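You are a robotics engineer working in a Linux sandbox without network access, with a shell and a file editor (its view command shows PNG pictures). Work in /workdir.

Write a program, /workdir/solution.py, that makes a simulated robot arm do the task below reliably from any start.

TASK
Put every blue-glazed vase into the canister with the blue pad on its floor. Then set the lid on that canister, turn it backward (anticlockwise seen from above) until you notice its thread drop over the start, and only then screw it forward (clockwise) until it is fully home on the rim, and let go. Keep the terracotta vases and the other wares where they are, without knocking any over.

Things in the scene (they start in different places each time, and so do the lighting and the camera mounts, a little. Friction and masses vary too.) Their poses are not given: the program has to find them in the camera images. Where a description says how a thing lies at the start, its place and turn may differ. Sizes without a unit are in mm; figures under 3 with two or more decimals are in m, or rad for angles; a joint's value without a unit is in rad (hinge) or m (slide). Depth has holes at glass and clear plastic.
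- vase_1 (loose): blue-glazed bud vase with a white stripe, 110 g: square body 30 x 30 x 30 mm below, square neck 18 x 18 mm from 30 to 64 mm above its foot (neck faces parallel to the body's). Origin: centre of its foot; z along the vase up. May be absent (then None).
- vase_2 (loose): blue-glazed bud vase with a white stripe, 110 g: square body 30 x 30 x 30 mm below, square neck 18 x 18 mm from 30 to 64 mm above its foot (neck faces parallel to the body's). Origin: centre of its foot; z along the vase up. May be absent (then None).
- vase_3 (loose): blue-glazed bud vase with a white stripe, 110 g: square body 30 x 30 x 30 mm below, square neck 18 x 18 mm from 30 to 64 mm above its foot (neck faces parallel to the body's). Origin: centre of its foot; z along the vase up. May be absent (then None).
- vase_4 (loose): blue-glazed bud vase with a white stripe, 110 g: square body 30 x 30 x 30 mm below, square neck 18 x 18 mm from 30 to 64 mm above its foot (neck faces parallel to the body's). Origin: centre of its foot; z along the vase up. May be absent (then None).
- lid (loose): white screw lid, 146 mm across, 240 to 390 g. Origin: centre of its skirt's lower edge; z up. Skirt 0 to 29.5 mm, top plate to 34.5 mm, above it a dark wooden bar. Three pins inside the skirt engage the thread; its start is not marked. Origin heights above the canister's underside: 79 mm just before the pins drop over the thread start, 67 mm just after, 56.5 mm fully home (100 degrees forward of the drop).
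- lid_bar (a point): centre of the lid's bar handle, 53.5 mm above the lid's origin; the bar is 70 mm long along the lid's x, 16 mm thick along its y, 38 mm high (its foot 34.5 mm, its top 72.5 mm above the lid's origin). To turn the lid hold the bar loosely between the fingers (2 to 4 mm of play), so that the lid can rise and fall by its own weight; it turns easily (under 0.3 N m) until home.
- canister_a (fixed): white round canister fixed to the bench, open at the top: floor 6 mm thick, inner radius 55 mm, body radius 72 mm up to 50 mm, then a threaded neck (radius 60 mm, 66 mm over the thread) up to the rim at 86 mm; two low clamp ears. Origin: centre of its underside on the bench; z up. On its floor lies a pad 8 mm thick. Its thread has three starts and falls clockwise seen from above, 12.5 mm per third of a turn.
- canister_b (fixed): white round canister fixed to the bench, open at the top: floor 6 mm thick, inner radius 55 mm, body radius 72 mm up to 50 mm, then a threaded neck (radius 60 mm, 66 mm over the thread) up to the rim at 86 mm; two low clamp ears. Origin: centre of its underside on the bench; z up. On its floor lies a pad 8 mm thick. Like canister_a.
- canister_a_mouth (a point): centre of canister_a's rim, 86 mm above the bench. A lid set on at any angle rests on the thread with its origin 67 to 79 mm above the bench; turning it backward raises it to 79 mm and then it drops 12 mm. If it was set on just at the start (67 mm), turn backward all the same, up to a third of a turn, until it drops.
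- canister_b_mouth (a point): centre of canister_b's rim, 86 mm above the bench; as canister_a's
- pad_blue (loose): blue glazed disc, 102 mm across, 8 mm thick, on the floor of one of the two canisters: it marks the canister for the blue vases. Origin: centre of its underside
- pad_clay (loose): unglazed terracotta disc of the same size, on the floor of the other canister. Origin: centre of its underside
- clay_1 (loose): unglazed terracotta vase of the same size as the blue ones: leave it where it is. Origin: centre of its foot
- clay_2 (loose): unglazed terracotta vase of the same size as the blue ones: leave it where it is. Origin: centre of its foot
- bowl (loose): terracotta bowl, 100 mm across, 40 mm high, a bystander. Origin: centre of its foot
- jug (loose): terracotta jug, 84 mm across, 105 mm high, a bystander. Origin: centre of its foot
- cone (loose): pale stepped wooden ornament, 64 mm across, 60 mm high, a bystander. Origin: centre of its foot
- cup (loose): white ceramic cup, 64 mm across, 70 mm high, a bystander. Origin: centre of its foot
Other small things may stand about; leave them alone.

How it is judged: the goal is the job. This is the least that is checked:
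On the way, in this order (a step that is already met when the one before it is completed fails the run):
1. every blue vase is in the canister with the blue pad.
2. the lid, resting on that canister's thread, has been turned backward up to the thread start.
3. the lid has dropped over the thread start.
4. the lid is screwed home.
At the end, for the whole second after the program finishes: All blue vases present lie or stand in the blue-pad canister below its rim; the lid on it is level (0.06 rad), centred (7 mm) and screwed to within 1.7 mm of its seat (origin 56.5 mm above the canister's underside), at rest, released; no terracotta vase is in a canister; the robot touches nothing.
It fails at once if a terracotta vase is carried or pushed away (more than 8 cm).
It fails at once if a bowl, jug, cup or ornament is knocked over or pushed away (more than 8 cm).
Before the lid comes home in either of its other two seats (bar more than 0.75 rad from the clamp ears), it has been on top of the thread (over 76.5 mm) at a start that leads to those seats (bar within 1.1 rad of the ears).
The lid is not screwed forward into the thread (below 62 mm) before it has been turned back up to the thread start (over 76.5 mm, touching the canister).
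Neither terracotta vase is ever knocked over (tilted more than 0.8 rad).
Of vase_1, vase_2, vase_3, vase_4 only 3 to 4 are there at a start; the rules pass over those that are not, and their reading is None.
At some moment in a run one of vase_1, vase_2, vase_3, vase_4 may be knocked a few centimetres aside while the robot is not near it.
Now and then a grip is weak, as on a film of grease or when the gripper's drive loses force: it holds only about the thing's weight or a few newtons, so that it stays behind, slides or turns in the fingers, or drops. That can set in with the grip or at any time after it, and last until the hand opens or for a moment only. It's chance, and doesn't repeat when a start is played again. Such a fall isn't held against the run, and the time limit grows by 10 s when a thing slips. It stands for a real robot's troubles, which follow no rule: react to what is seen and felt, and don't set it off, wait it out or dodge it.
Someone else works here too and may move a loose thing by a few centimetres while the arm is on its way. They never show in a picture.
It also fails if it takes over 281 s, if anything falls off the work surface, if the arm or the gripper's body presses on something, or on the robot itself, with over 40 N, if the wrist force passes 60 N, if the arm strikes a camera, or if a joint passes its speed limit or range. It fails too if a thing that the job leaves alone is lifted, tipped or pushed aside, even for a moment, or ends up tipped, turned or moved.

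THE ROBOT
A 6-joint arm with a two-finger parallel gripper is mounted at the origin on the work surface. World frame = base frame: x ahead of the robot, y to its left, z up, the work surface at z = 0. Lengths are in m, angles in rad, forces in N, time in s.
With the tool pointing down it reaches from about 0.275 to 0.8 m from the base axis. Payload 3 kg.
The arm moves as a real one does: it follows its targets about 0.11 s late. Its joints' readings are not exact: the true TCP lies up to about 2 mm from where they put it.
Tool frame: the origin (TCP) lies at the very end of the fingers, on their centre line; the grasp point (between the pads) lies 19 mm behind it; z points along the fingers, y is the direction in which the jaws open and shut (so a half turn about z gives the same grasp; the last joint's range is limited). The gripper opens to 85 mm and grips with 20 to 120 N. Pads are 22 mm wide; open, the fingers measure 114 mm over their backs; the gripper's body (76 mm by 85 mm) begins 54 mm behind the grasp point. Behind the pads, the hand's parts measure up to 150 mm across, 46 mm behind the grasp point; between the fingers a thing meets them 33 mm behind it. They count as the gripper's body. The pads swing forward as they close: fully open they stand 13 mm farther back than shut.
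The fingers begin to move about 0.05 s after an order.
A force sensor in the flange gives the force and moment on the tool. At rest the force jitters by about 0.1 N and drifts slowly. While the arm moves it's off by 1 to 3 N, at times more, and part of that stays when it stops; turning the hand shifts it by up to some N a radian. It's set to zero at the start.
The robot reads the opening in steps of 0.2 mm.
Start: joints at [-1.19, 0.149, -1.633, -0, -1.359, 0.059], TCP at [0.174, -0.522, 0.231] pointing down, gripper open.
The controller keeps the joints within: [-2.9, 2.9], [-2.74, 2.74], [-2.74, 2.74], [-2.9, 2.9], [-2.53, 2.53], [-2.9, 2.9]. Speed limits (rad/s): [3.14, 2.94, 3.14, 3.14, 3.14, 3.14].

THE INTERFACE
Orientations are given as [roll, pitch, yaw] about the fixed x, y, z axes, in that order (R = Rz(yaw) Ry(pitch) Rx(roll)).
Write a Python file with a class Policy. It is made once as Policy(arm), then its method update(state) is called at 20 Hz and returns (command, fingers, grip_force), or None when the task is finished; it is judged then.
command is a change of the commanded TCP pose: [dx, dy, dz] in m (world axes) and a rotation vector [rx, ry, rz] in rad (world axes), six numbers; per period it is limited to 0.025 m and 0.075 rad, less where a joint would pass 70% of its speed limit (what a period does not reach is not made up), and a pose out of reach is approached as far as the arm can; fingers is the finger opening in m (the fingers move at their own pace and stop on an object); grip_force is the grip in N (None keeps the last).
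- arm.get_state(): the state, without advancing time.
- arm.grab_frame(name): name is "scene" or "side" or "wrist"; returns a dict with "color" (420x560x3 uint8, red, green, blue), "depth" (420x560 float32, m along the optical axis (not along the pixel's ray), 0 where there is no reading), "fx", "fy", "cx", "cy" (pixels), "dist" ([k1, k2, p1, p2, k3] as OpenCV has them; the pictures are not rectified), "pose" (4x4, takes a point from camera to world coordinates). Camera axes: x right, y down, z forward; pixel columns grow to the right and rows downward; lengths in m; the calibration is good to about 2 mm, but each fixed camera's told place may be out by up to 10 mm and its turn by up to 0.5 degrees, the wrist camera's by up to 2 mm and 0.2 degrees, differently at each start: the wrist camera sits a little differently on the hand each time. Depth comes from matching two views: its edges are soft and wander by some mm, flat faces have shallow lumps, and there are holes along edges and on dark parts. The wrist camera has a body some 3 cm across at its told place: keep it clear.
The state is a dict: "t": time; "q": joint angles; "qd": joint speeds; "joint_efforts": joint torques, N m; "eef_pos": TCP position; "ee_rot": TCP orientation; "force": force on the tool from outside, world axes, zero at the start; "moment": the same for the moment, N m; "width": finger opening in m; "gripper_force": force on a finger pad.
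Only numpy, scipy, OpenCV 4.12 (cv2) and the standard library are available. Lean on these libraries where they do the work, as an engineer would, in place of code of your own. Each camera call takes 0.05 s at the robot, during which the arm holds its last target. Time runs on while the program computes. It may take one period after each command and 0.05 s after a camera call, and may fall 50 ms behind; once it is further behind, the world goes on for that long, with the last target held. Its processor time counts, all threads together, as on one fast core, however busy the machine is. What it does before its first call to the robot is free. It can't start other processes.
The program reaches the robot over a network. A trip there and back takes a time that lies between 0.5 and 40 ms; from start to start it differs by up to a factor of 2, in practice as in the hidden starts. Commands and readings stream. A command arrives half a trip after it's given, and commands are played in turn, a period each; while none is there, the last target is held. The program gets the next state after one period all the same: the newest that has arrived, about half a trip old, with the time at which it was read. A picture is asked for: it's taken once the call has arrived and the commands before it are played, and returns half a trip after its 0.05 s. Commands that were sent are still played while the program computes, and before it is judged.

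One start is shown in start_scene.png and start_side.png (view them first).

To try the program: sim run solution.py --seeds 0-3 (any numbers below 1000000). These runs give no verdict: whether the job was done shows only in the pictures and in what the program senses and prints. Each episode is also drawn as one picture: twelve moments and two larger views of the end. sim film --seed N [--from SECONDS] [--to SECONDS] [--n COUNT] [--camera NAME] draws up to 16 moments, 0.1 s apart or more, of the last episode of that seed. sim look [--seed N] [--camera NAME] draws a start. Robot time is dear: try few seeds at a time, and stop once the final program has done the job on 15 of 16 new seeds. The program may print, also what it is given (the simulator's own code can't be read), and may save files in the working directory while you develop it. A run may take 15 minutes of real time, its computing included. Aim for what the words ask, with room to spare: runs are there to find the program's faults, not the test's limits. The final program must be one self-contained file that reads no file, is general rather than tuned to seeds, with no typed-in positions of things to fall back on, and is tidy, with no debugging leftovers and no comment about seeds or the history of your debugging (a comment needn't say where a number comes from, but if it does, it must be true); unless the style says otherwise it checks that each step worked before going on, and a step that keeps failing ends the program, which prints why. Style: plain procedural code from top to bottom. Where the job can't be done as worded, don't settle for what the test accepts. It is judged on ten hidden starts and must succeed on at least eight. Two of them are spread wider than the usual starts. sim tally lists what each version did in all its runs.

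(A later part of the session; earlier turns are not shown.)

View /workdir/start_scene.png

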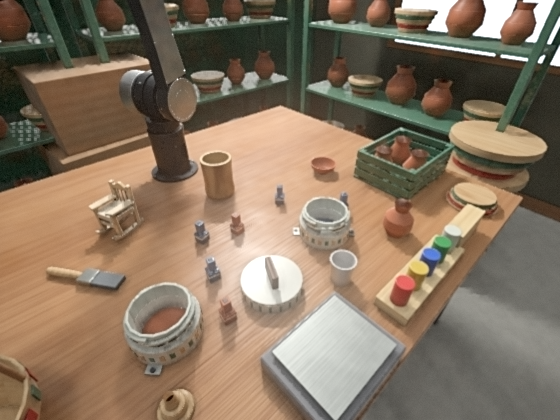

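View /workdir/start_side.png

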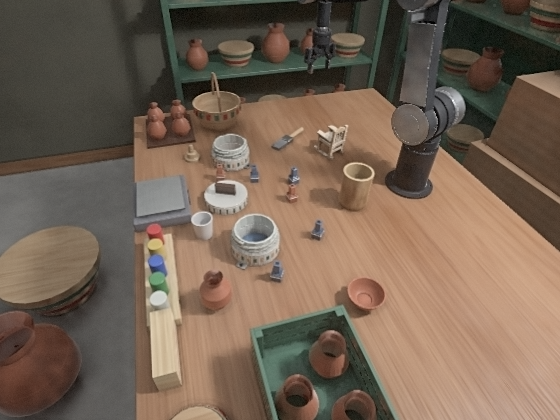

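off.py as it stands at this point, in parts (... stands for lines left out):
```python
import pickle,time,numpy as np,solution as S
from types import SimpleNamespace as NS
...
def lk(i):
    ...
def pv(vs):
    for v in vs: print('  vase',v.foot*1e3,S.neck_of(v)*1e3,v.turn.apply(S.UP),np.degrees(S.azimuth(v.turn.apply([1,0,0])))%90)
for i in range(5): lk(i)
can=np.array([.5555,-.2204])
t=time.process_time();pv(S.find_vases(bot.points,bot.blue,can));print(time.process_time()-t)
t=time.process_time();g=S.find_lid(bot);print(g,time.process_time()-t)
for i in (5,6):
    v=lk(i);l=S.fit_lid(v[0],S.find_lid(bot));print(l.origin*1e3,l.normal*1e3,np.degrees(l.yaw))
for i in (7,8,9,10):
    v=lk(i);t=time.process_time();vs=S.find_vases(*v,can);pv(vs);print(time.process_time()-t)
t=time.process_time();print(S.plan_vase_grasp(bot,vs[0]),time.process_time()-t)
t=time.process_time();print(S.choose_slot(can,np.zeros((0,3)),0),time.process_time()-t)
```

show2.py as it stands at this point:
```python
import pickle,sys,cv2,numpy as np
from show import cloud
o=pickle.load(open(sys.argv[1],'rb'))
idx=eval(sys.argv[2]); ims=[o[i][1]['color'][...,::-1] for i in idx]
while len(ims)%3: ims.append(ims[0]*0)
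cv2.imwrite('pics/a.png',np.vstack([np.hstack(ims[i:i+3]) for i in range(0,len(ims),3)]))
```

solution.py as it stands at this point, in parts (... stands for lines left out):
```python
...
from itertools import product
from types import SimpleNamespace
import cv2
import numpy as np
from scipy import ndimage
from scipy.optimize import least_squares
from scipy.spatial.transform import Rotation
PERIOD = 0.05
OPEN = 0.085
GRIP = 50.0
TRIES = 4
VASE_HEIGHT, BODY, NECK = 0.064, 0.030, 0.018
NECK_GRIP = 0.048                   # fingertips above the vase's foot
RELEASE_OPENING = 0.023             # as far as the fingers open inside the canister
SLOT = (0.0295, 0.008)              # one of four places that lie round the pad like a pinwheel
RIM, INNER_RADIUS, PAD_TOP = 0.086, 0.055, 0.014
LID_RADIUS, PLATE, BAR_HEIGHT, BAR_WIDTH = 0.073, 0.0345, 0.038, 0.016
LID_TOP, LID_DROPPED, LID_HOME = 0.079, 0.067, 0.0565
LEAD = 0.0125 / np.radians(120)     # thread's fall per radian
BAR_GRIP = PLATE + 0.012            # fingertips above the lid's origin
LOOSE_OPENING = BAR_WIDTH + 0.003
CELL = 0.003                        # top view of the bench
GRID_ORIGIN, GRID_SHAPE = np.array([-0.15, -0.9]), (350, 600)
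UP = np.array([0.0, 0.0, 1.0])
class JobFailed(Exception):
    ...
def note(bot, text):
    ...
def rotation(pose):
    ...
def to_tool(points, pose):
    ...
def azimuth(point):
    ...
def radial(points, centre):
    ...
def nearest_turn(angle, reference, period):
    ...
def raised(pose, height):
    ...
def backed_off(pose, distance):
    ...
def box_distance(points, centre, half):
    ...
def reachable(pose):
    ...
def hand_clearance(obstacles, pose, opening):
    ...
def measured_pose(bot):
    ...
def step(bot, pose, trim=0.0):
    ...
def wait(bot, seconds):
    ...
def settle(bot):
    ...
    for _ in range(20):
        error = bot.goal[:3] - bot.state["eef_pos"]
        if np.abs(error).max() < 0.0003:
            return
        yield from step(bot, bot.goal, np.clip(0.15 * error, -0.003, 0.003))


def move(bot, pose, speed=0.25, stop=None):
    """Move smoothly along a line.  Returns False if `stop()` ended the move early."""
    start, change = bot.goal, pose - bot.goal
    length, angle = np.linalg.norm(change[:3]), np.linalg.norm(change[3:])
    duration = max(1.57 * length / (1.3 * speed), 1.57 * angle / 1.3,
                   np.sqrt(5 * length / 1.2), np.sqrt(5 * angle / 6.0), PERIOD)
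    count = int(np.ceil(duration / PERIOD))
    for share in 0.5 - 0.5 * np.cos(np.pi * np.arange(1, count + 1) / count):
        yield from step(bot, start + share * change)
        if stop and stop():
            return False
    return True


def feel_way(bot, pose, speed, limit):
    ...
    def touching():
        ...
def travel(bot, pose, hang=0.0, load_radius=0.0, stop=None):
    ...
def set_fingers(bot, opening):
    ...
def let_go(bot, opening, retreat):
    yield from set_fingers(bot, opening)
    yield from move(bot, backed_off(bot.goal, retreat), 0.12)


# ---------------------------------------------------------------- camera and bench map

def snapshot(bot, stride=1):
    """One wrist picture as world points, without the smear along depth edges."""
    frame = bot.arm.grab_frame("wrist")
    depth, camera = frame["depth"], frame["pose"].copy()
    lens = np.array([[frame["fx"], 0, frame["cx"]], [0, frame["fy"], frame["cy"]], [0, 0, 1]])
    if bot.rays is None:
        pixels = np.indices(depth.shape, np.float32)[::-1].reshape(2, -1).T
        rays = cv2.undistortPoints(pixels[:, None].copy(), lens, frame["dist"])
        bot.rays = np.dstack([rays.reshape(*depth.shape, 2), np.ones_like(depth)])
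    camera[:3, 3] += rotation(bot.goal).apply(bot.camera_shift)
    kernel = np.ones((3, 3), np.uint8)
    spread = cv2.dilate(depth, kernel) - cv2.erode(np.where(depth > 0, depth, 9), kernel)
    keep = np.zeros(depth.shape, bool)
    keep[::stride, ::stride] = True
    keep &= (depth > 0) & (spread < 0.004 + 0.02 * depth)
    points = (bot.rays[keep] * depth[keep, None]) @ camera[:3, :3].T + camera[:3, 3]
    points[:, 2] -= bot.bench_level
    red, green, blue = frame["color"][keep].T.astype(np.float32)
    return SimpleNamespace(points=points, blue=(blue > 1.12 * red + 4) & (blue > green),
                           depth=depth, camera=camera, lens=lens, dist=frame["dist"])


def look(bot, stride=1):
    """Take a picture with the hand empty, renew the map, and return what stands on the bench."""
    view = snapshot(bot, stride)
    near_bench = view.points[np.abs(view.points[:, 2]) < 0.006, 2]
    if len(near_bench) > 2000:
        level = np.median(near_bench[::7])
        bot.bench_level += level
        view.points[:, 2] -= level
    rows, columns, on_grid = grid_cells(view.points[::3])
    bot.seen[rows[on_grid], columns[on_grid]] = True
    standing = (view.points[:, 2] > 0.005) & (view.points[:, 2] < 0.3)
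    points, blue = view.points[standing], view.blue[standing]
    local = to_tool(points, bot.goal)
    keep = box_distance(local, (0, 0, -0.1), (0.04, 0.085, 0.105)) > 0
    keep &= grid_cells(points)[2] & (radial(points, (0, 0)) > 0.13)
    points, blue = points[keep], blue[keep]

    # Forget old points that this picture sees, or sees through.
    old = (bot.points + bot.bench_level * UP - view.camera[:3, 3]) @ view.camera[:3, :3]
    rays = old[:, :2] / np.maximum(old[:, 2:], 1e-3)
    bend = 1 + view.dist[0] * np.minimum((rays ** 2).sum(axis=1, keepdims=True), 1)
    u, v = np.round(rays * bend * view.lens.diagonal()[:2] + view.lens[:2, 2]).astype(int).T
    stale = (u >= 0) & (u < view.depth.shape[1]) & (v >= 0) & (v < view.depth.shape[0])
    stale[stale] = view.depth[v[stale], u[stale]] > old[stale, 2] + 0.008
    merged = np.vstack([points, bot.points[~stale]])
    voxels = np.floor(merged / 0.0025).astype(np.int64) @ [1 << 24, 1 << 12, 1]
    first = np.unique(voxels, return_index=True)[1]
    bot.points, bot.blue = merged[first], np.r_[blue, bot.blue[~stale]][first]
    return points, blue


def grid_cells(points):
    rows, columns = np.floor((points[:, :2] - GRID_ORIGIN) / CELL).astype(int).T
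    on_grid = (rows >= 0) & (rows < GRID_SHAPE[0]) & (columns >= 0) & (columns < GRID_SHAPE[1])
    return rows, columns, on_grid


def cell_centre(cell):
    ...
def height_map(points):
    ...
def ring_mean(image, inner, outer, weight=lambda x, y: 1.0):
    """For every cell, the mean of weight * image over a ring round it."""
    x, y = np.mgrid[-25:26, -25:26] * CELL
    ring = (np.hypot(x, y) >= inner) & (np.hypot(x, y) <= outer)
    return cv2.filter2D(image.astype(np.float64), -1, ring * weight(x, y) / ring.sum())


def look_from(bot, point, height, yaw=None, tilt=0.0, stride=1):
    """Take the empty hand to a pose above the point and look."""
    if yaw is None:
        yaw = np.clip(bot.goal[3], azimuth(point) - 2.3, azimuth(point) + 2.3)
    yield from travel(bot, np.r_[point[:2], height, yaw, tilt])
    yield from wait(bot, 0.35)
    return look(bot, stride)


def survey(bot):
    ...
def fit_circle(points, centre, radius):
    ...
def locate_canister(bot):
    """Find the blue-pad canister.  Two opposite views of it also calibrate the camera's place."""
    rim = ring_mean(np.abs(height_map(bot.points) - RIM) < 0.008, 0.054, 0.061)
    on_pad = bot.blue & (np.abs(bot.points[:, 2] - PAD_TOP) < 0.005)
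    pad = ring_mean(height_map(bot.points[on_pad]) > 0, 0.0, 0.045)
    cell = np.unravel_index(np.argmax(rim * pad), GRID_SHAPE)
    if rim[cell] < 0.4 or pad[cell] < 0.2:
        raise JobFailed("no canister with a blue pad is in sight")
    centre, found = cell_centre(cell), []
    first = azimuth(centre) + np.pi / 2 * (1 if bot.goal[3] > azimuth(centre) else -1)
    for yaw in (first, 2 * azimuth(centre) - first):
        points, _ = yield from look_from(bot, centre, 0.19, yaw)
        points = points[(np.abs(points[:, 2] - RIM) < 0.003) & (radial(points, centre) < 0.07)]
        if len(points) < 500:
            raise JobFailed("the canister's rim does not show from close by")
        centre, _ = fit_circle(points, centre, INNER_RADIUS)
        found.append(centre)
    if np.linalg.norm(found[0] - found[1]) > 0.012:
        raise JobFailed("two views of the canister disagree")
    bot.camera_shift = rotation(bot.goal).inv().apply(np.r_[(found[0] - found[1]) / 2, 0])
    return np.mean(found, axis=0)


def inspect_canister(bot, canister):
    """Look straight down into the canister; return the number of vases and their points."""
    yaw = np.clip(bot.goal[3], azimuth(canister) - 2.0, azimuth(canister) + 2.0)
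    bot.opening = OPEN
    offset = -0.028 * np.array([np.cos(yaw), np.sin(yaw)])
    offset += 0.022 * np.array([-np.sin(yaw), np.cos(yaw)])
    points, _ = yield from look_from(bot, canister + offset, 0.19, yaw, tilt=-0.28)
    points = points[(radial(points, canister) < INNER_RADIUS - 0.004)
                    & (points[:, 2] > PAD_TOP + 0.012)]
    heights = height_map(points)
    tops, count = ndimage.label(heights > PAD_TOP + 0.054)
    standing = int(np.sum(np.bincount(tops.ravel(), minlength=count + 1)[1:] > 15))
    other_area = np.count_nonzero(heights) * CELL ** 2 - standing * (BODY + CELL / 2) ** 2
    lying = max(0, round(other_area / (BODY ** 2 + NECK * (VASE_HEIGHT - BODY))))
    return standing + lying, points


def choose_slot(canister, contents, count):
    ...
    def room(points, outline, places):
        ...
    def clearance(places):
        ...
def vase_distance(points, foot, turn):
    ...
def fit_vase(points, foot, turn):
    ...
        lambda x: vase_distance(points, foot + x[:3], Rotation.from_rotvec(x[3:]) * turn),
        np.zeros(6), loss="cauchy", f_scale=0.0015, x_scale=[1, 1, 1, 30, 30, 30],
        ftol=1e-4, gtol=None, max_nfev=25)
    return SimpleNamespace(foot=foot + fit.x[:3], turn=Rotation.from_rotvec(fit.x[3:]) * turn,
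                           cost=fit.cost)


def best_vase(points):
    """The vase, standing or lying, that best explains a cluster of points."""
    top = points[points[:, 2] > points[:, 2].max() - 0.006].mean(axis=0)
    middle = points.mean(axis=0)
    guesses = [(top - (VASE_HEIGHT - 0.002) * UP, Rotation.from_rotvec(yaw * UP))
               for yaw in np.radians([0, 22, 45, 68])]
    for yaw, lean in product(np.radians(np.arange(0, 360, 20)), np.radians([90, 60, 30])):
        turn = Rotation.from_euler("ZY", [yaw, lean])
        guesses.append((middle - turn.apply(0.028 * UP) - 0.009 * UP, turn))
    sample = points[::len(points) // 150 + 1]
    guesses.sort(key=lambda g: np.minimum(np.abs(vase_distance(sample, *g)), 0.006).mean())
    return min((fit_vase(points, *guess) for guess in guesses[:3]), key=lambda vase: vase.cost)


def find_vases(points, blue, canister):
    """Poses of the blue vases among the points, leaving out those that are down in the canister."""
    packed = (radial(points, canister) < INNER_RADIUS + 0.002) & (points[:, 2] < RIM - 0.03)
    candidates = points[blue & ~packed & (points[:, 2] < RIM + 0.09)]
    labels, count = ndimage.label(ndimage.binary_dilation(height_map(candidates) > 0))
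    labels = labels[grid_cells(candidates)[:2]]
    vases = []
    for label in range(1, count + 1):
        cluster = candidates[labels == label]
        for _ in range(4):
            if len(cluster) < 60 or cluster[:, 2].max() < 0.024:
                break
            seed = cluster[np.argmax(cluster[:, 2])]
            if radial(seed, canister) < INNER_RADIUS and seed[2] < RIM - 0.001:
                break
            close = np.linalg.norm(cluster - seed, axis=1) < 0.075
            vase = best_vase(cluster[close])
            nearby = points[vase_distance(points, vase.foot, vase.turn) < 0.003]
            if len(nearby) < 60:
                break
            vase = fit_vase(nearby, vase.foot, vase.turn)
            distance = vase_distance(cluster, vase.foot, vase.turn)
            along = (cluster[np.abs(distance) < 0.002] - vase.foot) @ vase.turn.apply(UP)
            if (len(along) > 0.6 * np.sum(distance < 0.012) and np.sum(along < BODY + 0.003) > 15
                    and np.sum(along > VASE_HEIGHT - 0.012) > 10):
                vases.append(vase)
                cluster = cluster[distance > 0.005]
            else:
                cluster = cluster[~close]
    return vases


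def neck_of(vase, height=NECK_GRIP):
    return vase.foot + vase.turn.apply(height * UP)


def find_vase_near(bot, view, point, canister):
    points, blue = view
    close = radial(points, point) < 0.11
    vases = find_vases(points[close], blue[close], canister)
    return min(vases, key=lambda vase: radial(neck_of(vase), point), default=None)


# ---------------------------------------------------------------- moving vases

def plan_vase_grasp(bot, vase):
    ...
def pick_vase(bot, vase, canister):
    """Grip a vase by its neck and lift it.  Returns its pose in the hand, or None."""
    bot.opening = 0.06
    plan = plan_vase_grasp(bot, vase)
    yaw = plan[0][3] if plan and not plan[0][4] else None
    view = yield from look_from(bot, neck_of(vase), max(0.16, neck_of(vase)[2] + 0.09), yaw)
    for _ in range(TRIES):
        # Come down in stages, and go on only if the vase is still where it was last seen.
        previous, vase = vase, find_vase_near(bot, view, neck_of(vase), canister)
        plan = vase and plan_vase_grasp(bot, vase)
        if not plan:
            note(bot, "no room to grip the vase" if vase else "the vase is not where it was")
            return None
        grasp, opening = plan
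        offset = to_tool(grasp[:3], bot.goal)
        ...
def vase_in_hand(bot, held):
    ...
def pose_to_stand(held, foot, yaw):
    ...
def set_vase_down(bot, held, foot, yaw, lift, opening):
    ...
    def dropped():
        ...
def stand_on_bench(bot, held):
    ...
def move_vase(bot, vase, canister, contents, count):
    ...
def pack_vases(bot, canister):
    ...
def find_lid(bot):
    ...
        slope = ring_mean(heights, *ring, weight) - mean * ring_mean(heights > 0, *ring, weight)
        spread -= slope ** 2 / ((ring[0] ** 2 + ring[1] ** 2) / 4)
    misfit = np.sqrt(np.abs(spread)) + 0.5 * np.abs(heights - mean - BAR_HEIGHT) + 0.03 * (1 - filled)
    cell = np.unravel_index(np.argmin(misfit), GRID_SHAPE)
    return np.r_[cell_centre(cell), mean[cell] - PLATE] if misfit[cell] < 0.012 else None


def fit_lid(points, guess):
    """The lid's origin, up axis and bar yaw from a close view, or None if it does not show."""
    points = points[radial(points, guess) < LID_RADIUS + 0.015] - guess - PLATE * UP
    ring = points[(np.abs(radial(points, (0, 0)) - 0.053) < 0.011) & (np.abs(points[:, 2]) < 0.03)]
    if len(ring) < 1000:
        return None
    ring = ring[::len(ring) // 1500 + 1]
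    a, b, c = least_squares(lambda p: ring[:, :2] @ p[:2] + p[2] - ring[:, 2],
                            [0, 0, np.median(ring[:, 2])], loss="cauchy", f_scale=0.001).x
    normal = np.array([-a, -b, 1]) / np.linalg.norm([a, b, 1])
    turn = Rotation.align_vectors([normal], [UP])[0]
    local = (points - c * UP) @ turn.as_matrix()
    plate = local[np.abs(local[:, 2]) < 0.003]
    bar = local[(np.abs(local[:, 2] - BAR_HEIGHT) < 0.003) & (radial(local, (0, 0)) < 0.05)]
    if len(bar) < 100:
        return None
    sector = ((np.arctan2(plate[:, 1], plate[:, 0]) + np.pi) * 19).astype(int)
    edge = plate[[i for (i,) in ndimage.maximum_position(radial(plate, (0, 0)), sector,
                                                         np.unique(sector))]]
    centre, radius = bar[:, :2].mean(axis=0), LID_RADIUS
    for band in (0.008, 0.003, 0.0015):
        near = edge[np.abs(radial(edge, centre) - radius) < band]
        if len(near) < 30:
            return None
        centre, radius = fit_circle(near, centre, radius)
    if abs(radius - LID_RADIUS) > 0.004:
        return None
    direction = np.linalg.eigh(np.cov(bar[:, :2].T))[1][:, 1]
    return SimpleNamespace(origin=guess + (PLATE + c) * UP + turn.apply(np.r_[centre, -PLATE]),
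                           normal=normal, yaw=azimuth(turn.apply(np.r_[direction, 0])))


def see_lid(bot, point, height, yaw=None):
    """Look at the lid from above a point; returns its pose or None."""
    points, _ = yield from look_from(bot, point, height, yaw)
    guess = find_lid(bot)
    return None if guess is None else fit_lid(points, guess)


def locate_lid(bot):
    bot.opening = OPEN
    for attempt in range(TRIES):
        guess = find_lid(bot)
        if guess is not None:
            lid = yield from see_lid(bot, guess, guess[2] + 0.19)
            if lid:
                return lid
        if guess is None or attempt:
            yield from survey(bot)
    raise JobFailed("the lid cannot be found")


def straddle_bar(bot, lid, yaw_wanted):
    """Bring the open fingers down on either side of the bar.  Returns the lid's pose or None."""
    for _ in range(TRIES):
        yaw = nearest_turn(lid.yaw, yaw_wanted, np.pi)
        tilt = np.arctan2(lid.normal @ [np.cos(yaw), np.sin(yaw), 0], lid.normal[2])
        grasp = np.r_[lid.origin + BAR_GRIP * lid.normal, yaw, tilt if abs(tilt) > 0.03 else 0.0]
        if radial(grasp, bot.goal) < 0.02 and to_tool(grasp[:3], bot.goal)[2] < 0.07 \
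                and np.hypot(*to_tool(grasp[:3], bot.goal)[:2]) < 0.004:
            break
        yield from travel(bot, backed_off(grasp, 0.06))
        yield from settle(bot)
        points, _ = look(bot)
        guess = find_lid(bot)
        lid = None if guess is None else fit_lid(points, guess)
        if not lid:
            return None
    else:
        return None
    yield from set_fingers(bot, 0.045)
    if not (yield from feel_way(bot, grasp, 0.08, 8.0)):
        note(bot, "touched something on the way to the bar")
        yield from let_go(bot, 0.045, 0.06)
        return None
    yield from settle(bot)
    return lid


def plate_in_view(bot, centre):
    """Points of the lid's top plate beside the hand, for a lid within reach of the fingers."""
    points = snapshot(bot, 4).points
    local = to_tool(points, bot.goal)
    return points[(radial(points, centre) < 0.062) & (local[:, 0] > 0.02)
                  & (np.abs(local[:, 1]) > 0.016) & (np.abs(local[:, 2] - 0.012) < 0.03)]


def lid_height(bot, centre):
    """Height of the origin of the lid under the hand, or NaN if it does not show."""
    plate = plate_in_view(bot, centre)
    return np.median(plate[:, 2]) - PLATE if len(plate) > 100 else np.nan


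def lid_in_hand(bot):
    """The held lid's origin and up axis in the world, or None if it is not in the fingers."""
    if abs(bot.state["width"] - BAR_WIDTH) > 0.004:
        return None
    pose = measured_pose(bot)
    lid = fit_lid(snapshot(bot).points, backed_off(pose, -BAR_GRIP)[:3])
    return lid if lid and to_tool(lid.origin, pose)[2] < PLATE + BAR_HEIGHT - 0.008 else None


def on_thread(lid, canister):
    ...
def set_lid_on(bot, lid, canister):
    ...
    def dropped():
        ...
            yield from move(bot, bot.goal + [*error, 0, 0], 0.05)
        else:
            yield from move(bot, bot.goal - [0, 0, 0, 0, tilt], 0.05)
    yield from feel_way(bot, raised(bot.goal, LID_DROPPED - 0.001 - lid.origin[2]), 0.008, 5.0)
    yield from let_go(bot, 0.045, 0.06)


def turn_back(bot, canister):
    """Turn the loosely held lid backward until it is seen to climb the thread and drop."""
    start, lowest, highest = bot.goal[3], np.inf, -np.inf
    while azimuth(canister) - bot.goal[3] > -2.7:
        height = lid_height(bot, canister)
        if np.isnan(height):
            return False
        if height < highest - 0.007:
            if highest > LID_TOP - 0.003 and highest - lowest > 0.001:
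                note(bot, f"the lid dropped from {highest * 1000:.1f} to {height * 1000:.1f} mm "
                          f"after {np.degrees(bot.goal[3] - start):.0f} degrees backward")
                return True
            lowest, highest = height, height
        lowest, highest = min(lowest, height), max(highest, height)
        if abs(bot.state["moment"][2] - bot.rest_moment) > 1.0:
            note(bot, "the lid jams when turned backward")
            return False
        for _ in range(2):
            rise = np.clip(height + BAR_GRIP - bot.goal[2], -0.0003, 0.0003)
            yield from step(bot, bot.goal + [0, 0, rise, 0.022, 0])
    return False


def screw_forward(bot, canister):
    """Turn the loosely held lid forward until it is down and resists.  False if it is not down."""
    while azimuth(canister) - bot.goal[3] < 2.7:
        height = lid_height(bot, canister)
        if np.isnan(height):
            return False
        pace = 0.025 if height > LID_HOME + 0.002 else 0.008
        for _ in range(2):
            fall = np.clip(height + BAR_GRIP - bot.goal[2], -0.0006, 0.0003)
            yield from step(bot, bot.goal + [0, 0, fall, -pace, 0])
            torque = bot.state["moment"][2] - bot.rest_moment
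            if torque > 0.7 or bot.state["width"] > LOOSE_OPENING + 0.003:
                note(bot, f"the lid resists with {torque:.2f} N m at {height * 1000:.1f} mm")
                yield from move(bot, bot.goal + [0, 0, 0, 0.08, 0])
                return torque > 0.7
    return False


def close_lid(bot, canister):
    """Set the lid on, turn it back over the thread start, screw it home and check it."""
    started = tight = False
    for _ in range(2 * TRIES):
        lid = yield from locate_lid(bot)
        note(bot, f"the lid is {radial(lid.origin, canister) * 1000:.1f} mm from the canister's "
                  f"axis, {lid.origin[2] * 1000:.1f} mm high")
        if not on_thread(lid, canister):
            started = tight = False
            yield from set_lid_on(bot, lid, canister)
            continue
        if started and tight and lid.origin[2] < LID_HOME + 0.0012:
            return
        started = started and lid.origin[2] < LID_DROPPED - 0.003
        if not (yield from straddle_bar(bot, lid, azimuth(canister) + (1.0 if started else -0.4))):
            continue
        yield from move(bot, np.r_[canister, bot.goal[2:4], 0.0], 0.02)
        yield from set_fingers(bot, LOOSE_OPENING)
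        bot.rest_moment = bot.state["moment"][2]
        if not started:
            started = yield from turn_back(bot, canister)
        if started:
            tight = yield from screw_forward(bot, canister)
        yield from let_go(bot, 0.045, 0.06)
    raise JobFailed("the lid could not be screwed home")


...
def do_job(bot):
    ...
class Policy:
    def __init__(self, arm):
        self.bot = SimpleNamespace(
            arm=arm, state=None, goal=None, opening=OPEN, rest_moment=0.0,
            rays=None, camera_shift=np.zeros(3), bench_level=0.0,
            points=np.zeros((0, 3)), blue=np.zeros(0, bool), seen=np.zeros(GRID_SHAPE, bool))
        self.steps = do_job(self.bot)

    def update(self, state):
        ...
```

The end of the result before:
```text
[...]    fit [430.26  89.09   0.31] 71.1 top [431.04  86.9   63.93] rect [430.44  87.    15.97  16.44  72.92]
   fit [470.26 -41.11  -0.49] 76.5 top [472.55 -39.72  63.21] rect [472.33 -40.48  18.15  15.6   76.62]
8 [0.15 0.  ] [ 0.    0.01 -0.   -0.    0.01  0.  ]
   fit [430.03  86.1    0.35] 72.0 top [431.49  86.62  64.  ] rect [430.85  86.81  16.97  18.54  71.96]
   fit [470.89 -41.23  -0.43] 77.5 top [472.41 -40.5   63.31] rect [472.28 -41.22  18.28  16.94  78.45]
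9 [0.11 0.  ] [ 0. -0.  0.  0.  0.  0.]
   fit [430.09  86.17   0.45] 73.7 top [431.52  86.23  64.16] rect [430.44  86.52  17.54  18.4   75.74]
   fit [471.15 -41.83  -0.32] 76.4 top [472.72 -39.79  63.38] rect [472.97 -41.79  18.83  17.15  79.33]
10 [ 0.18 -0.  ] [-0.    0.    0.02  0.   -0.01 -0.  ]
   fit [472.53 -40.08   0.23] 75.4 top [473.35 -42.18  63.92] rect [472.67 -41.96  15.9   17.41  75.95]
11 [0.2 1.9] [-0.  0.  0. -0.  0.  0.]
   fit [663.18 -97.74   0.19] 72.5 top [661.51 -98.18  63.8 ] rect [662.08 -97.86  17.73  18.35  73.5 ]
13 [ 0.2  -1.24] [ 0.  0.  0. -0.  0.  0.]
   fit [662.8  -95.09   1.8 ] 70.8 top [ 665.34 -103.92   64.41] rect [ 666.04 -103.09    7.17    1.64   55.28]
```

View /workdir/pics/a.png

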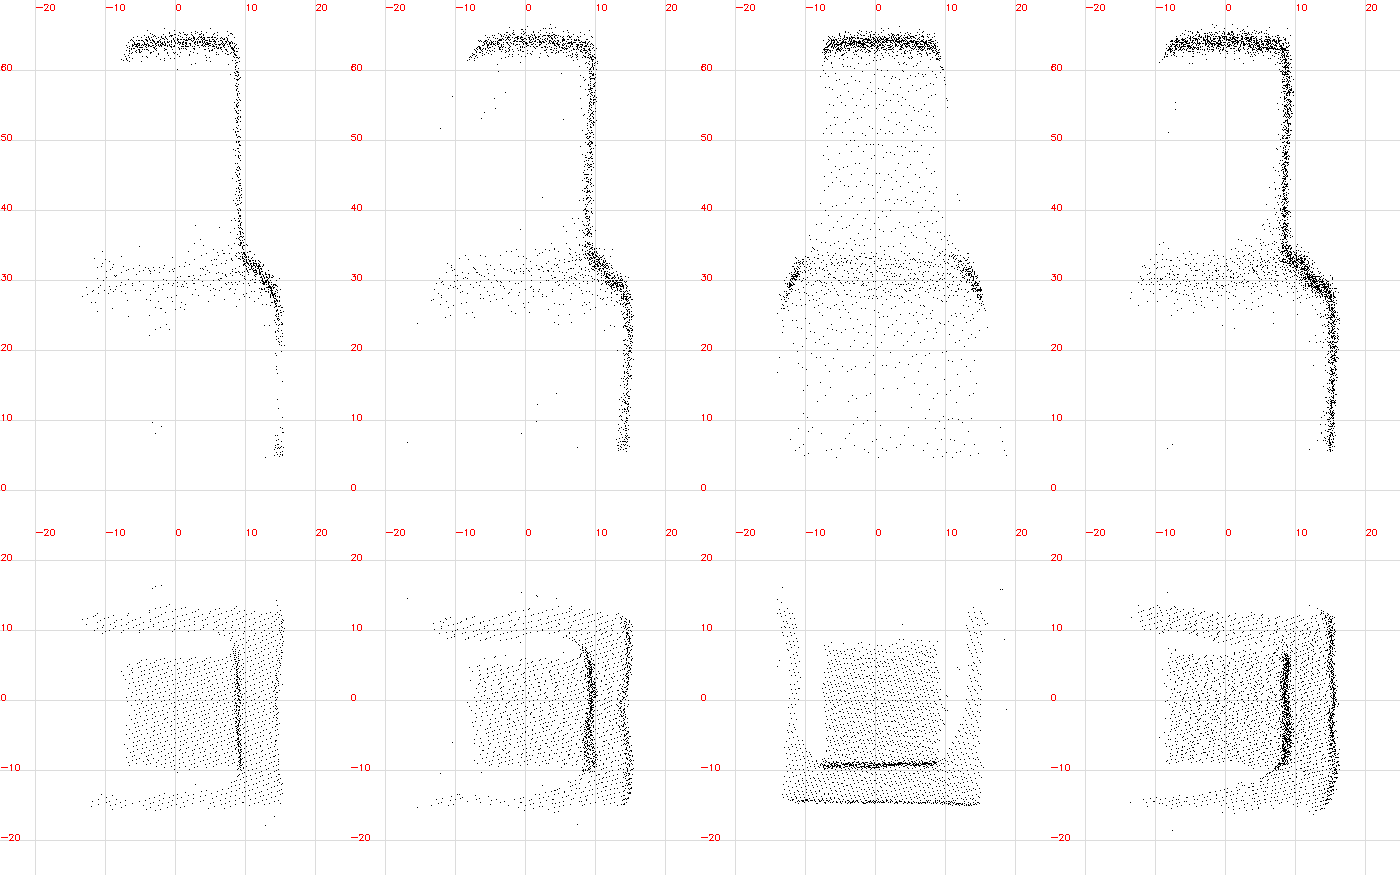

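```bash
cd /workdir; python3 - <<'E'
s=open('solution.py').read()
def rep(a,b,n=1):
    global s
    assert s.count(a)>=1,a
    s=s.replace(a,b)
rep('''def best_vase(points):''','''def straighten(vase, points):
    """For a vase that stands, take the upright pose under the centre of its top face."""
    top = points[points[:, 2] > vase.foot[2] + VASE_HEIGHT - 0.003]
    if vase.turn.apply(UP)[2] < np.cos(0.13) or len(top) < 10:
        return vase
    centre, sides, _ = cv2.minAreaRect(top[:, :2].astype(np.float32) * 1000)
    whole = np.abs(np.array(sides) / 1000 - NECK).max() < 0.004
    centre = np.array(centre) / 1000 if whole else neck_of(vase)[:2]
    return SimpleNamespace(foot=np.r_[centre, np.median(top[:, 2]) - VASE_HEIGHT],
                           turn=Rotation.from_euler("z", azimuth(vase.turn.apply([1, 0, 0]))))


def best_vase(points):''')
rep("vases.append(vase)","vases.append(straighten(vase, nearby))")
# views carry the picture
rep('''    return SimpleNamespace(points=points, blue=(blue > 1.12 * red + 4) & (blue > green),
                           depth=depth, camera=camera, lens=lens, dist=frame["dist"])
''','''    return SimpleNamespace(points=points, blue=(blue > 1.12 * red + 4) & (blue > green),
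                           colour=frame["color"], depth=depth, camera=camera, lens=lens,
                           k1=frame["dist"][0])


def project(view, points):
    """Column, row and depth of world points in a picture."""
    local = (points - view.camera[:3, 3]) @ view.camera[:3, :3]
    rays = local[..., :2] / np.maximum(local[..., 2:], 1e-3)
    bend = 1 + view.k1 * np.minimum((rays ** 2).sum(axis=-1, keepdims=True), 1)
    pixels = rays * bend * view.lens.diagonal()[:2] + view.lens[:2, 2]
    return pixels[..., 0], pixels[..., 1], local[..., 2]
''')
rep('''    camera[:3, 3] += rotation(bot.goal).apply(bot.camera_shift)
''','''    camera[:3, 3] += rotation(bot.goal).apply(bot.camera_shift) - bot.bench_level * UP
''')
rep('''    points[:, 2] -= bot.bench_level
    red''','''    red''')
rep('''def look(bot, stride=1):
    """Take a picture with the hand empty, renew the map, and return what stands on the bench."""
    view = snapshot(bot, stride)''','''def look(bot):
    """Take a picture with the hand empty, renew the map, and return what stands on the bench."""
    view = snapshot(bot)''')
rep('''        view.points[:, 2] -= level
''','''        view.points[:, 2] -= level
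        view.camera[2, 3] -= level
''')
a=s.index("    standing = (view.points[:, 2] > 0.005)");b=s.index("def grid_cells")
s=s[:a]+'''    keep = (view.points[:, 2] > 0.005) & (view.points[:, 2] < 0.3)
    points, blue = view.points[keep], view.blue[keep]
    keep = box_distance(to_tool(points, bot.goal), (0, 0, -0.1), (0.04, 0.085, 0.105)) > 0
    keep &= grid_cells(points)[2] & (radial(points, (0, 0)) > 0.13)
    view.points, view.blue = points[keep], blue[keep]

    # Forget the old points that this picture sees through, and keep one point per voxel.
    u, v, depth = project(view, bot.points)
    u, v = np.round([u, v]).astype(int)
    stale = (u >= 0) & (u < view.depth.shape[1]) & (v >= 0) & (v < view.depth.shape[0])
    stale[stale] = view.depth[v[stale], u[stale]] > depth[stale] + 0.005
    merged = np.vstack([view.points, bot.points[~stale]])
    voxels = np.floor(merged / 0.0025).astype(np.int64) @ [1 << 24, 1 << 12, 1]
    first = np.unique(voxels, return_index=True)[1]
    bot.points, bot.blue = merged[first], np.r_[view.blue, bot.blue[~stale]][first]
    return view


'''+s[b:]
rep(", tilt=0.0, stride=1):",", tilt=0.0):");rep("look(bot, stride)","look(bot)");rep(", stride=1)\n",")\n")
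rep("points, _ = yield from look_from(bot, centre, 0.19, yaw)","points = (yield from look_from(bot, centre, 0.19, yaw)).points")
rep("points, _ = yield from look_from(bot, canister + offset, 0.19, yaw, tilt=-0.28)","points = (yield from look_from(bot, canister + offset, 0.19, yaw, tilt=-0.28)).points")
rep('''def find_vase_near(bot, view, point, canister):
    points, blue = view
    close = radial(points, point) < 0.11
    vases = find_vases(points[close], blue[close], canister)''','''def find_vase_near(view, point, canister):
    close = radial(view.points, point) < 0.11
    vases = find_vases(view.points[close], view.blue[close], canister)''')
rep("previous, vase = vase, find_vase_near(bot, view,","vase = find_vase_near(view,")
rep('''def fit_lid(points, guess):
    """The lid's origin, up axis and bar yaw from a close view, or None if it does not show."""
    points = points[radial(points, guess) < LID_RADIUS + 0.015] - guess - PLATE * UP''','''def fit_lid(view, guess):
    """The lid's origin, up axis and bar yaw from a close view, or None if it does not show."""
    if guess is None:
        return None
    points = view.points[radial(view.points, guess) < LID_RADIUS + 0.015] - guess - PLATE * UP''')
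a=s.index("    plate = local[np.abs(local[:, 2]) < 0.003]");b=s.index("def locate_lid")
s=s[:a]+'''    bar = local[(np.abs(local[:, 2] - BAR_HEIGHT) < 0.003) & (radial(local, (0, 0)) < 0.05)]
    if len(bar) < 100:
        return None
    direction = np.linalg.eigh(np.cov(bar[:, :2].T))[1][:, 1]
    base, centre = guess + (PLATE + c) * UP, bar[:, :2].mean(axis=0)

    # The plate's edge is sharper in colour than in depth: find it along spokes from the centre.
    angles = np.radians(np.arange(0, 360, 2))
    spokes = np.c_[np.cos(angles), np.sin(angles)]
    for reach in (0.012, 0.004):
        radii = LID_RADIUS + np.arange(-reach, reach, 0.0002)
        flat = centre + spokes[:, None] * radii[:, None]
        u, v, depth = np.float32(project(view, base + flat @ turn.as_matrix().T[:2]))
        colours = cv2.remap(view.colour, u, v, cv2.INTER_LINEAR).astype(float)
        contrast = np.linalg.norm(ndimage.gaussian_filter1d(colours, 2, axis=1, order=1), axis=2)
        beyond = cv2.remap(view.depth, u, v, cv2.INTER_NEAREST) - depth
        clear = (beyond[:, -1] > 0.008) & (np.abs(beyond[:, 0]) < 0.005)
        if clear.sum() < 25:
            return None
        edge = flat[np.arange(len(flat)), contrast.argmax(axis=1)][clear]
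        fit = least_squares(lambda p: radial(edge, p) - LID_RADIUS, centre,
                            loss="cauchy", f_scale=0.0005, gtol=None)
        centre = fit.x
    if np.median(np.abs(fit.fun)) > 0.0012:
        return None
    return SimpleNamespace(origin=base + turn.apply(np.r_[centre, -PLATE]), normal=normal,
                           yaw=azimuth(turn.apply(np.r_[direction, 0])))


'''+s[b:]
rep('''            lid = yield from see_lid(bot, guess, guess[2] + 0.19)
''','''            view = yield from look_from(bot, guess, guess[2] + 0.19)
            lid = fit_lid(view, find_lid(bot))
''')
rep('''        points, _ = look(bot)
        guess = find_lid(bot)
        lid = None if guess is None else fit_lid(points, guess)
''','''        lid = fit_lid(look(bot), find_lid(bot))
''')
rep("fit_lid(snapshot(bot).points,","fit_lid(snapshot(bot),")
open('solution.py','w').write(s)
E
sed -i 's/S.fit_lid(v\[0\],/S.fit_lid(v,/; s/S.find_vases(\*v,can)/S.find_vases(v.points,v.blue,can)/' off.py; python3 off.py
cat > tail.py <<'E'


# ---- development logging
import pickle, traceback, time
_P = Policy
class _Arm:
    def __init__(s, arm, rec): s.arm, s.rec = arm, rec
    def grab_frame(s, n):
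        f = s.arm.grab_frame(n); s.rec(f); return f
class Policy(_P):
    def __init__(s, arm):
        s.frames, s.log = [], []
        super().__init__(_Arm(arm, s.rec))
    def rec(s, f):
        import sys
        who = sys._getframe(3).f_code.co_name
        if who != 'plate_in_view' or len(s.log) % 10 < 2:
            s.frames.append((who, f, s.bot.state, s.bot.goal.copy(), s.bot.camera_shift.copy(), s.bot.bench_level))
    def update(s, st):
        try: r = super().update(st)
        except Exception:
            print(traceback.format_exc()); r = None
        s.log.append((st, s.bot.goal.copy(), s.bot.opening))
        if r is None or (st['t'] > 278 and not hasattr(s, 'saved')):
            s.saved = 1
            tag = '%d' % (s.frames[0][1]['fx'] * 1000 % 100000)
            print('tag', tag, 'shift', np.round(s.bot.camera_shift * 1e3, 2))
            pickle.dump((s.frames, s.log), open('data/run_%s.pkl' % tag, 'wb'))
        return r
_vih = vase_in_hand
def vase_in_hand(bot, held):
    r = _vih(bot, held)
    if r is not held: note(bot, f'  dbg in hand {held.foot} -> {r and (r.foot, r.turn.apply(UP))} w {bot.state["width"]}')
    return r
_lih = lid_in_hand
def lid_in_hand(bot):
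    r = _lih(bot)
    note(bot, f'  dbg lid in hand {r and (np.round(to_tool(r.origin, measured_pose(bot))*1e3,2), np.round(r.normal,3))} w {bot.state["width"]}')
    return r
E
cat > go.sh <<'E'
cat solution.py tail.py > dev.py; sim run dev.py --seeds $1
E
sh go.sh 0
```

```text
look 0 0.12 11794 True
look 1 0.097 21598 True
look 2 0.111 32400 True
look 3 0.125 46369 True
look 4 0.111 54467 True
  vase [431.15  87.78  -0.69] [431.15  87.78  47.31] [0. 0. 1.] 75.49253524790481
  vase [474.26 -38.51  -0.62] [474.26 -38.51  47.38] [0. 0. 1.] 79.92697788061568
  vase [644.73 188.26  -1.24] [644.73 188.26  46.76] [0. 0. 1.] 56.45301234184363
  vase [660.27 -95.49  -0.99] [660.27 -95.49  47.01] [0. 0. 1.] 70.38205987066297
0.4695091090000001
[0.46 0.36 0.  ] 0.06400686000000011
look 5 0.104 56177 True
[459.35 353.33   0.01] [  6.53  -1.   999.98] 157.68283640691527
look 6 0.111 58106 True
[458.62 355.31  -0.13] [  2.73  -2.07 999.99] 157.41686598649764
look 7 0.096 59641 True
  vase [430.43  86.99   0.01] [430.43  86.99  48.01] [0. 0. 1.] 71.67769328328714
  vase [472.32 -40.55  -0.75] [472.32 -40.55  47.25] [0. 0. 1.] 76.4873484554416
0.3530582499999997
look 8 0.081 59932 True
  vase [430.91  86.78   0.12] [430.91  86.78  48.12] [0. 0. 1.] 72.49814743649304
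  vase [472.02 -41.29  -0.66] [472.02 -41.29  47.34] [0. 0. 1.] 77.23925196560138
0.3618132900000002
look 9 0.086 60083 True
  vase [430.44  86.55   0.26] [430.44  86.55  48.26] [0. 0. 1.] 74.11930788928048
  vase [472.97 -41.79  -0.59] [472.97 -41.79  47.41] [0. 0. 1.] 76.10057591458461
0.3508479999999996
look 10 0.11 61677 True
  vase [472.67 -41.97   0.  ] [472.67 -41.97  48.  ] [0. 0. 1.] 77.21261136825714
0.3741373699999997
(array([ 0.47, -0.04,  0.05, -0.22,  0.  ]), 0.036) 0.04724035000000004
[ 0.53 -0.21  3.14] 0.0046332299999996
seed 0: stopped at 234.17 s: the program stopped with an error, or used up its computing time (234.17 s, 2.8 s of it while the program computed)
  peaks (forces smoothed over 0.04 s; joint_speed as a share of its limit): {'wrist_N': 30.34, 'joint_speed': 0.56}; upsets: ['vase_1 knocked at 49.5 s']
  printed:
    Traceback (most recent call last):
      File "/workdir/dev.py", line 998, in update
        pickle.dump((s.frames, s.log), open('data/run_%s.pkl' % tag, 'wb'))
        ~~~~~~~~~~~^^^^^^^^^^^^^^^^^^^^^^^^^^^^^^^^^^^^^^^^^^^^^^^^^^^^^^^^
    OSError: [Errno 27] File too large
    [ 22.7 s] 0 blue vases in the canister, 3 outside
    [ 42.0 s] 1 blue vases in the canister, 2 outside
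    [ 58.9 s] 2 blue vases in the canister, 1 outside
    [ 83.5 s] 3 blue vases in the canister, 0 outside
    [102.1 s] 3 blue vases in the canister, 1 outside
    [127.0 s] 4 blue vases in the canister, 0 outside
    [145.4 s] 4 blue vases in the canister, 0 outside
    [149.6 s] the lid is 583.4 mm from the canister's axis, -0.0 mm high
    [155.7 s]   dbg lid in hand (array([-1.2 ,  0.32, 46.27]), array([ 0.004, -0.004,  1.   ])) w 0.015066
    [161.8 s]   dbg lid in hand (array([-1.27,  0.32, 46.29]), array([ 0.   , -0.004,  1.   ])) w 0.015066
    [163.5 s]   dbg lid in hand (array([-1.29,  0.36, 46.3 ]), array([ 0.005, -0.007,  1.   ])) w 0.015066
    [164.9 s]   dbg lid in hand (array([-1.26,  0.34, 46.25]), array([-0.003, -0.004,  1.   ])) w 0.015066
    [166.4 s]   dbg lid in hand (array([-1.31,  0.31, 46.26]), array([ 0.002, -0.004,  1.   ])) w 0.015066
    [189.3 s] the lid is 0.8 mm from the canister's axis, 68.3 mm high
    [201.2 s] the lid dropped from 79.0 to 67.4 mm after 118 degrees backward
    [202.8 s] the lid resists with 0.73 N m at 66.0 mm
    [205.2 s] the lid is 1.9 mm from the canister's axis, 66.2 mm high
    [222.4 s] the lid dropped from 78.6 to 67.4 mm after 141 degrees backward
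    [231.7 s] the lid resists with 0.70 N m at 56.2 mm
    [234.1 s] the lid is 3.5 mm from the canister's axis, 56.4 mm high
    [234.1 s] done: the vases are packed and the lid is home
    tag 61979 shift [ 0.46 -0.62 -0.  ]
seed 0 drawn, picture: /workdir/pics/film_3_0.png
1 run
```

View /workdir/pics/film_3_0.png

```bash
cd /workdir; ls -la data; df -h . | tail -1; sim film --seed 0 --from 34 --to 41 --n 12 --camera wrist
```

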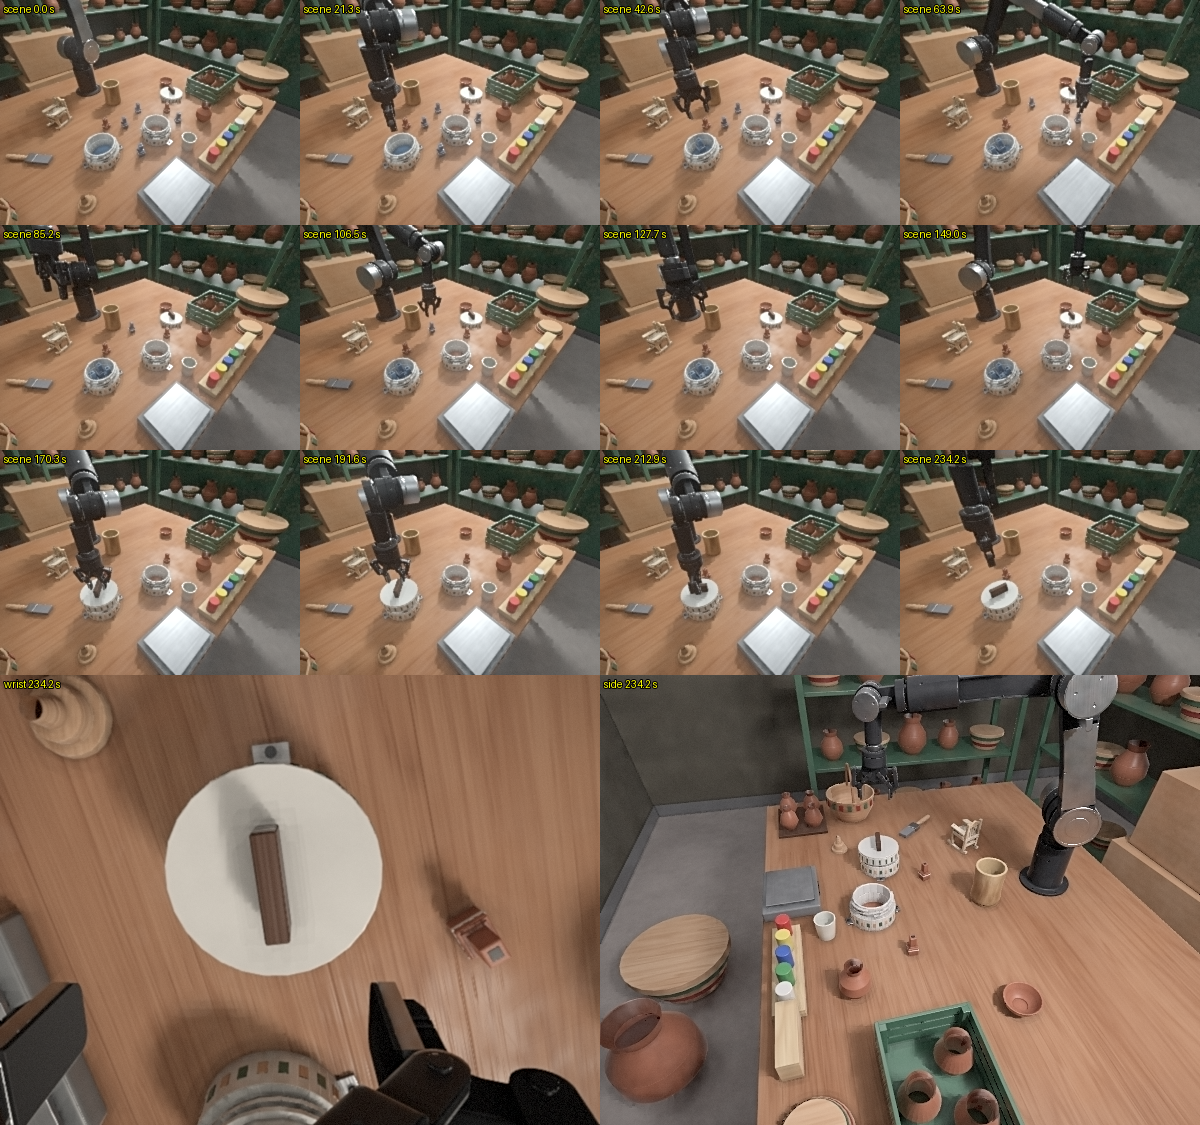

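```text
total 104436
drwxr-xr-x 2 agent agent     4096 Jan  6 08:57 .
drwxr-xr-x 4 agent agent     4096 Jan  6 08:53 ..
-rw-r--r-- 1 agent agent   280286 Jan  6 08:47 log_1.pkl
-rw-r--r-- 1 agent agent  9884022 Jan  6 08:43 probe_0.pkl
-rw-r--r-- 1 agent agent 29651431 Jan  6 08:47 probe_1.pkl
-rw-r--r-- 1 agent agent 67108864 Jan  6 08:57 run_61979.pkl
/dev/vda        252G  2.0G   80G   3% /
picture: /workdir/pics/part_0_0.png
```

```bash
cd /workdir; rm data/run_*; python3 - <<'E'
s=open('tail.py').read()
s=s.replace("""            pickle.dump((s.frames, s.log), open('data/run_%s.pkl' % tag, 'wb'))
""","""            import os
            os.makedirs('data/' + tag, exist_ok=True)
            for x in os.listdir('data/' + tag): os.remove('data/' + tag + '/' + x)
            pickle.dump(s.log, open('data/%s/log.pkl' % tag, 'wb'))
            for i in range(0, len(s.frames), 25):
                pickle.dump(s.frames[i:i + 25], open('data/%s/f%03d.pkl' % (tag, i), 'wb'))
""").replace("len(s.log) % 10 < 2","len(s.log) % 40 < 2")
s+='''_lh = lid_height
def lid_height(bot, c):
    h = _lh(bot, c); bot.state['h'] = h; return h
'''
open('tail.py','w').write(s)
s=open('solution.py').read()
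def rep(a,b):
    global s
    assert s.count(a)==1,a
    s=s.replace(a,b)
rep("def move(bot, pose, speed=0.25, stop=None)","def move(bot, pose, speed=0.45, stop=None)")
rep('''    duration = max(1.57 * length / (1.3 * speed), 1.57 * angle / 1.3,
                   np.sqrt(5 * length / 1.2), np.sqrt(5 * angle / 6.0), PERIOD)''','''    duration = max(1.57 * length / speed, 1.57 * angle / 1.4,
                   np.sqrt(5 * length / 1.6), np.sqrt(5 * angle / 6.0), PERIOD)''')
rep('''def locate_lid(bot):
    bot.opening = OPEN
    for attempt in range(TRIES):
        guess = find_lid(bot)
        if guess is not None:
            view = yield from look_from(bot, guess, guess[2] + 0.19)
            lid = fit_lid(view, find_lid(bot))
            if lid:
                return lid
        if guess is None or attempt:
            yield from survey(bot)
''','''def locate_lid(bot):
    """Look for the lid where the map has it, or else under the hand, or else all over the bench."""
    bot.opening = OPEN
    for attempt in range(2 * TRIES):
        guess = find_lid(bot)
        if attempt % 3 == 2:
            yield from survey(bot)
            continue
        if guess is None:
            view = yield from look_from(bot, bot.goal, 0.25 + 0.1 * (attempt > 0))
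        else:
            view = yield from look_from(bot, guess, guess[2] + 0.17)
        lid = fit_lid(view, find_lid(bot))
        if lid:
            return lid
''')
rep('''            rise = np.clip(height + BAR_GRIP - bot.goal[2], -0.0003, 0.0003)
            yield from step(bot, bot.goal + [0, 0, rise, 0.022, 0])''','''            yield from follow_thread(bot, 0.025, height)''')
rep('''            fall = np.clip(height + BAR_GRIP - bot.goal[2], -0.0006, 0.0003)
            yield from step(bot, bot.goal + [0, 0, fall, -pace, 0])''','''            yield from follow_thread(bot, -pace, height)''')
rep('''def turn_back(bot, canister):''','''def follow_thread(bot, turn, height):
    """Turn the hand for one period, rising or falling with the thread so as not to bind the lid."""
    push = bot.state["force"][2] - bot.rest_force
    rise = LEAD * turn + np.clip(0.00003 * push, -0.0003, 0.0003)
    lag = height + BAR_GRIP - bot.goal[2]
    if abs(lag) > 0.004:
        rise += np.sign(lag) * 0.0008
    yield from step(bot, bot.goal + [0, 0, rise, turn, 0])


def turn_back(bot, canister):''')
rep('''bot.rest_moment = bot.state["moment"][2]
''','''bot.rest_force, bot.rest_moment = bot.state["force"][2], bot.state["moment"][2]
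''')
rep("rest_moment=0.0,","rest_force=0.0, rest_moment=0.0,")
open('solution.py','w').write(s)
E
sh go.sh 0
cat > L.py <<'E'
import pickle,glob,numpy as np,cv2,solution as S
from types import SimpleNamespace as NS
np.set_printoptions(precision=2,suppress=True,linewidth=170)
def log(tag): return pickle.load(open(f'data/{tag}/log.pkl','rb'))
def frames(tag): return sum((pickle.load(open(p,'rb')) for p in sorted(glob.glob(f'data/{tag}/f*.pkl'))),[])
cur={}
def mk(): return S.Policy(NS(grab_frame=lambda n:cur['f'])).bot
def load(bot,fr):
    who,cur['f'],bot.state,bot.goal,bot.camera_shift,bot.bench_level=fr
def plot(tag,t0,t1,out='pics/a.png'):
    L=[x for x in log(tag) if t0<=x[0]['t']<=t1];t=np.array([x[0]['t'] for x in L])
    g=lambda f:np.array([f(*x) for x in L]).reshape(len(L),-1)
    rows=[('z mm / goal',g(lambda s,G,o:[s['eef_pos'][2]*1e3,G[2]*1e3])),('xyz err',g(lambda s,G,o:np.clip((s['eef_pos']-G[:3])*1e3,-4,4))),('yaw',g(lambda s,G,o:G[3])),('force',g(lambda s,G,o:s['force'])),('moment',g(lambda s,G,o:s['moment'])),('width, gripF',g(lambda s,G,o:[min(s['width']*1e3,50),s['gripper_force']])),('h',g(lambda s,G,o:s.get('h',np.nan)*1e3))]
    W,H=1600,170;ims=[]
    for n,y in rows:
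        if np.isnan(y).all(): continue
        im=np.full((H,W,3),255,np.uint8);lo,hi=np.nanmin(y),np.nanmax(y)+1e-6
        for k in range(int(t0)+1,int(t1)+1,max(1,int((t1-t0)/30))):
            x=int((k-t0)/(t1-t0)*W);im[:,x]=230;cv2.putText(im,str(k),(x,H-3),0,.35,(90,90,90))
        for v in np.linspace(lo,hi,5):
            r=int(H-12-(v-lo)/(hi-lo)*(H-24));im[r]=235;cv2.putText(im,'%.2f'%v,(0,r+3),0,.35,(0,0,0))
        for c,col in zip(y.T,[(0,0,220),(0,150,0),(220,0,0)]):
            k=~np.isnan(c);p=np.c_[(t[k]-t0)/(t1-t0)*W,H-12-(c[k]-lo)/(hi-lo)*(H-24)].astype(np.int32);cv2.polylines(im,[p],False,col)
        cv2.putText(im,n,(60,12),0,.45,(0,0,0));im[-1]=0;ims.append(im)
    cv2.imwrite(out,np.vstack(ims))
def sheet(frs,out='pics/a.png',n=4):
    ims=[]
    for fr in frs:
        im=cv2.resize(fr[1]['color'][...,::-1].copy(),(420,315));cv2.putText(im,'%s %.1f'%(fr[0],fr[2]['t']),(3,15),0,.5,(0,255,0));ims.append(im)
    while len(ims)%n: ims.append(ims[0]*0)
    cv2.imwrite(out,np.vstack([np.hstack(ims[i:i+n]) for i in range(0,len(ims),n)]))
E
```

```text
seed 0: ran (242.32 s, 4.1 s of it while the program computed)
  peaks (forces smoothed over 0.04 s; joint_speed as a share of its limit): {'wrist_N': 20.41, 'joint_speed': 0.59}; upsets: ['vase_1 knocked at 49.5 s']
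  printed:
    [ 20.7 s] 0 blue vases in the canister, 4 outside
    [ 42.3 s] 1 blue vases in the canister, 3 outside
    [ 45.5 s] no room to grip the vase
    [ 48.5 s] 1 blue vases in the canister, 3 outside
    [ 72.3 s] 2 blue vases in the canister, 2 outside
    [ 94.8 s] 3 blue vases in the canister, 1 outside
    [118.8 s] 4 blue vases in the canister, 0 outside
    [135.1 s] 4 blue vases in the canister, 0 outside
    [137.5 s] the lid is 583.6 mm from the canister's axis, -0.0 mm high
    [143.5 s]   dbg lid in hand (array([-1.85,  0.43, 46.61]), array([ 0.004, -0.004,  1.   ])) w 0.015066
    [147.7 s]   dbg lid in hand (array([-2.07,  0.17, 46.63]), array([ 0.004, -0.007,  1.   ])) w 0.015066
    [149.5 s]   dbg lid in hand (array([-1.98,  0.33, 46.6 ]), array([ 0.003, -0.007,  1.   ])) w 0.015066
    [150.9 s]   dbg lid in hand (array([-2.02,  0.32, 46.56]), array([ 0.003, -0.006,  1.   ])) w 0.015066
    [152.4 s]   dbg lid in hand (array([-1.98,  0.47, 46.62]), array([ 0.005, -0.006,  1.   ])) w 0.015066
    [157.7 s] the lid is 0.9 mm from the canister's axis, 68.2 mm high
    [166.7 s] the lid jams when turned backward
    [168.8 s] the lid is 3.8 mm from the canister's axis, 73.6 mm high
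    [177.7 s] the lid dropped from 79.0 to 70.9 mm after 54 degrees backward
    [182.8 s] the lid resists with 0.72 N m at 58.0 mm
    [185.3 s] the lid is 2.7 mm from the canister's axis, 58.9 mm high
    [193.2 s] the lid resists with 0.73 N m at 58.2 mm
    [195.6 s] the lid is 2.8 mm from the canister's axis, 58.8 mm high
    [202.4 s] the lid resists with 0.73 N m at 58.2 mm
    [204.7 s] the lid is 1.4 mm from the canister's axis, 59.3 mm high
    [211.6 s] the lid resists with 0.83 N m at 58.3 mm
    [214.1 s] the lid is 2.8 mm from the canister's axis, 58.7 mm high
    [222.1 s] the lid resists with 0.76 N m at 58.4 mm
    [225.1 s] the lid is 2.3 mm from the canister's axis, 59.0 mm high
    [239.3 s] the lid resists with 0.70 N m at 56.4 mm
    [240.8 s] giving up: the lid could not be screwed home
    tag 61979 shift [ 0.49 -0.56 -0.  ]
seed 0 drawn, picture: /workdir/pics/film_4_0.png
1 run
```

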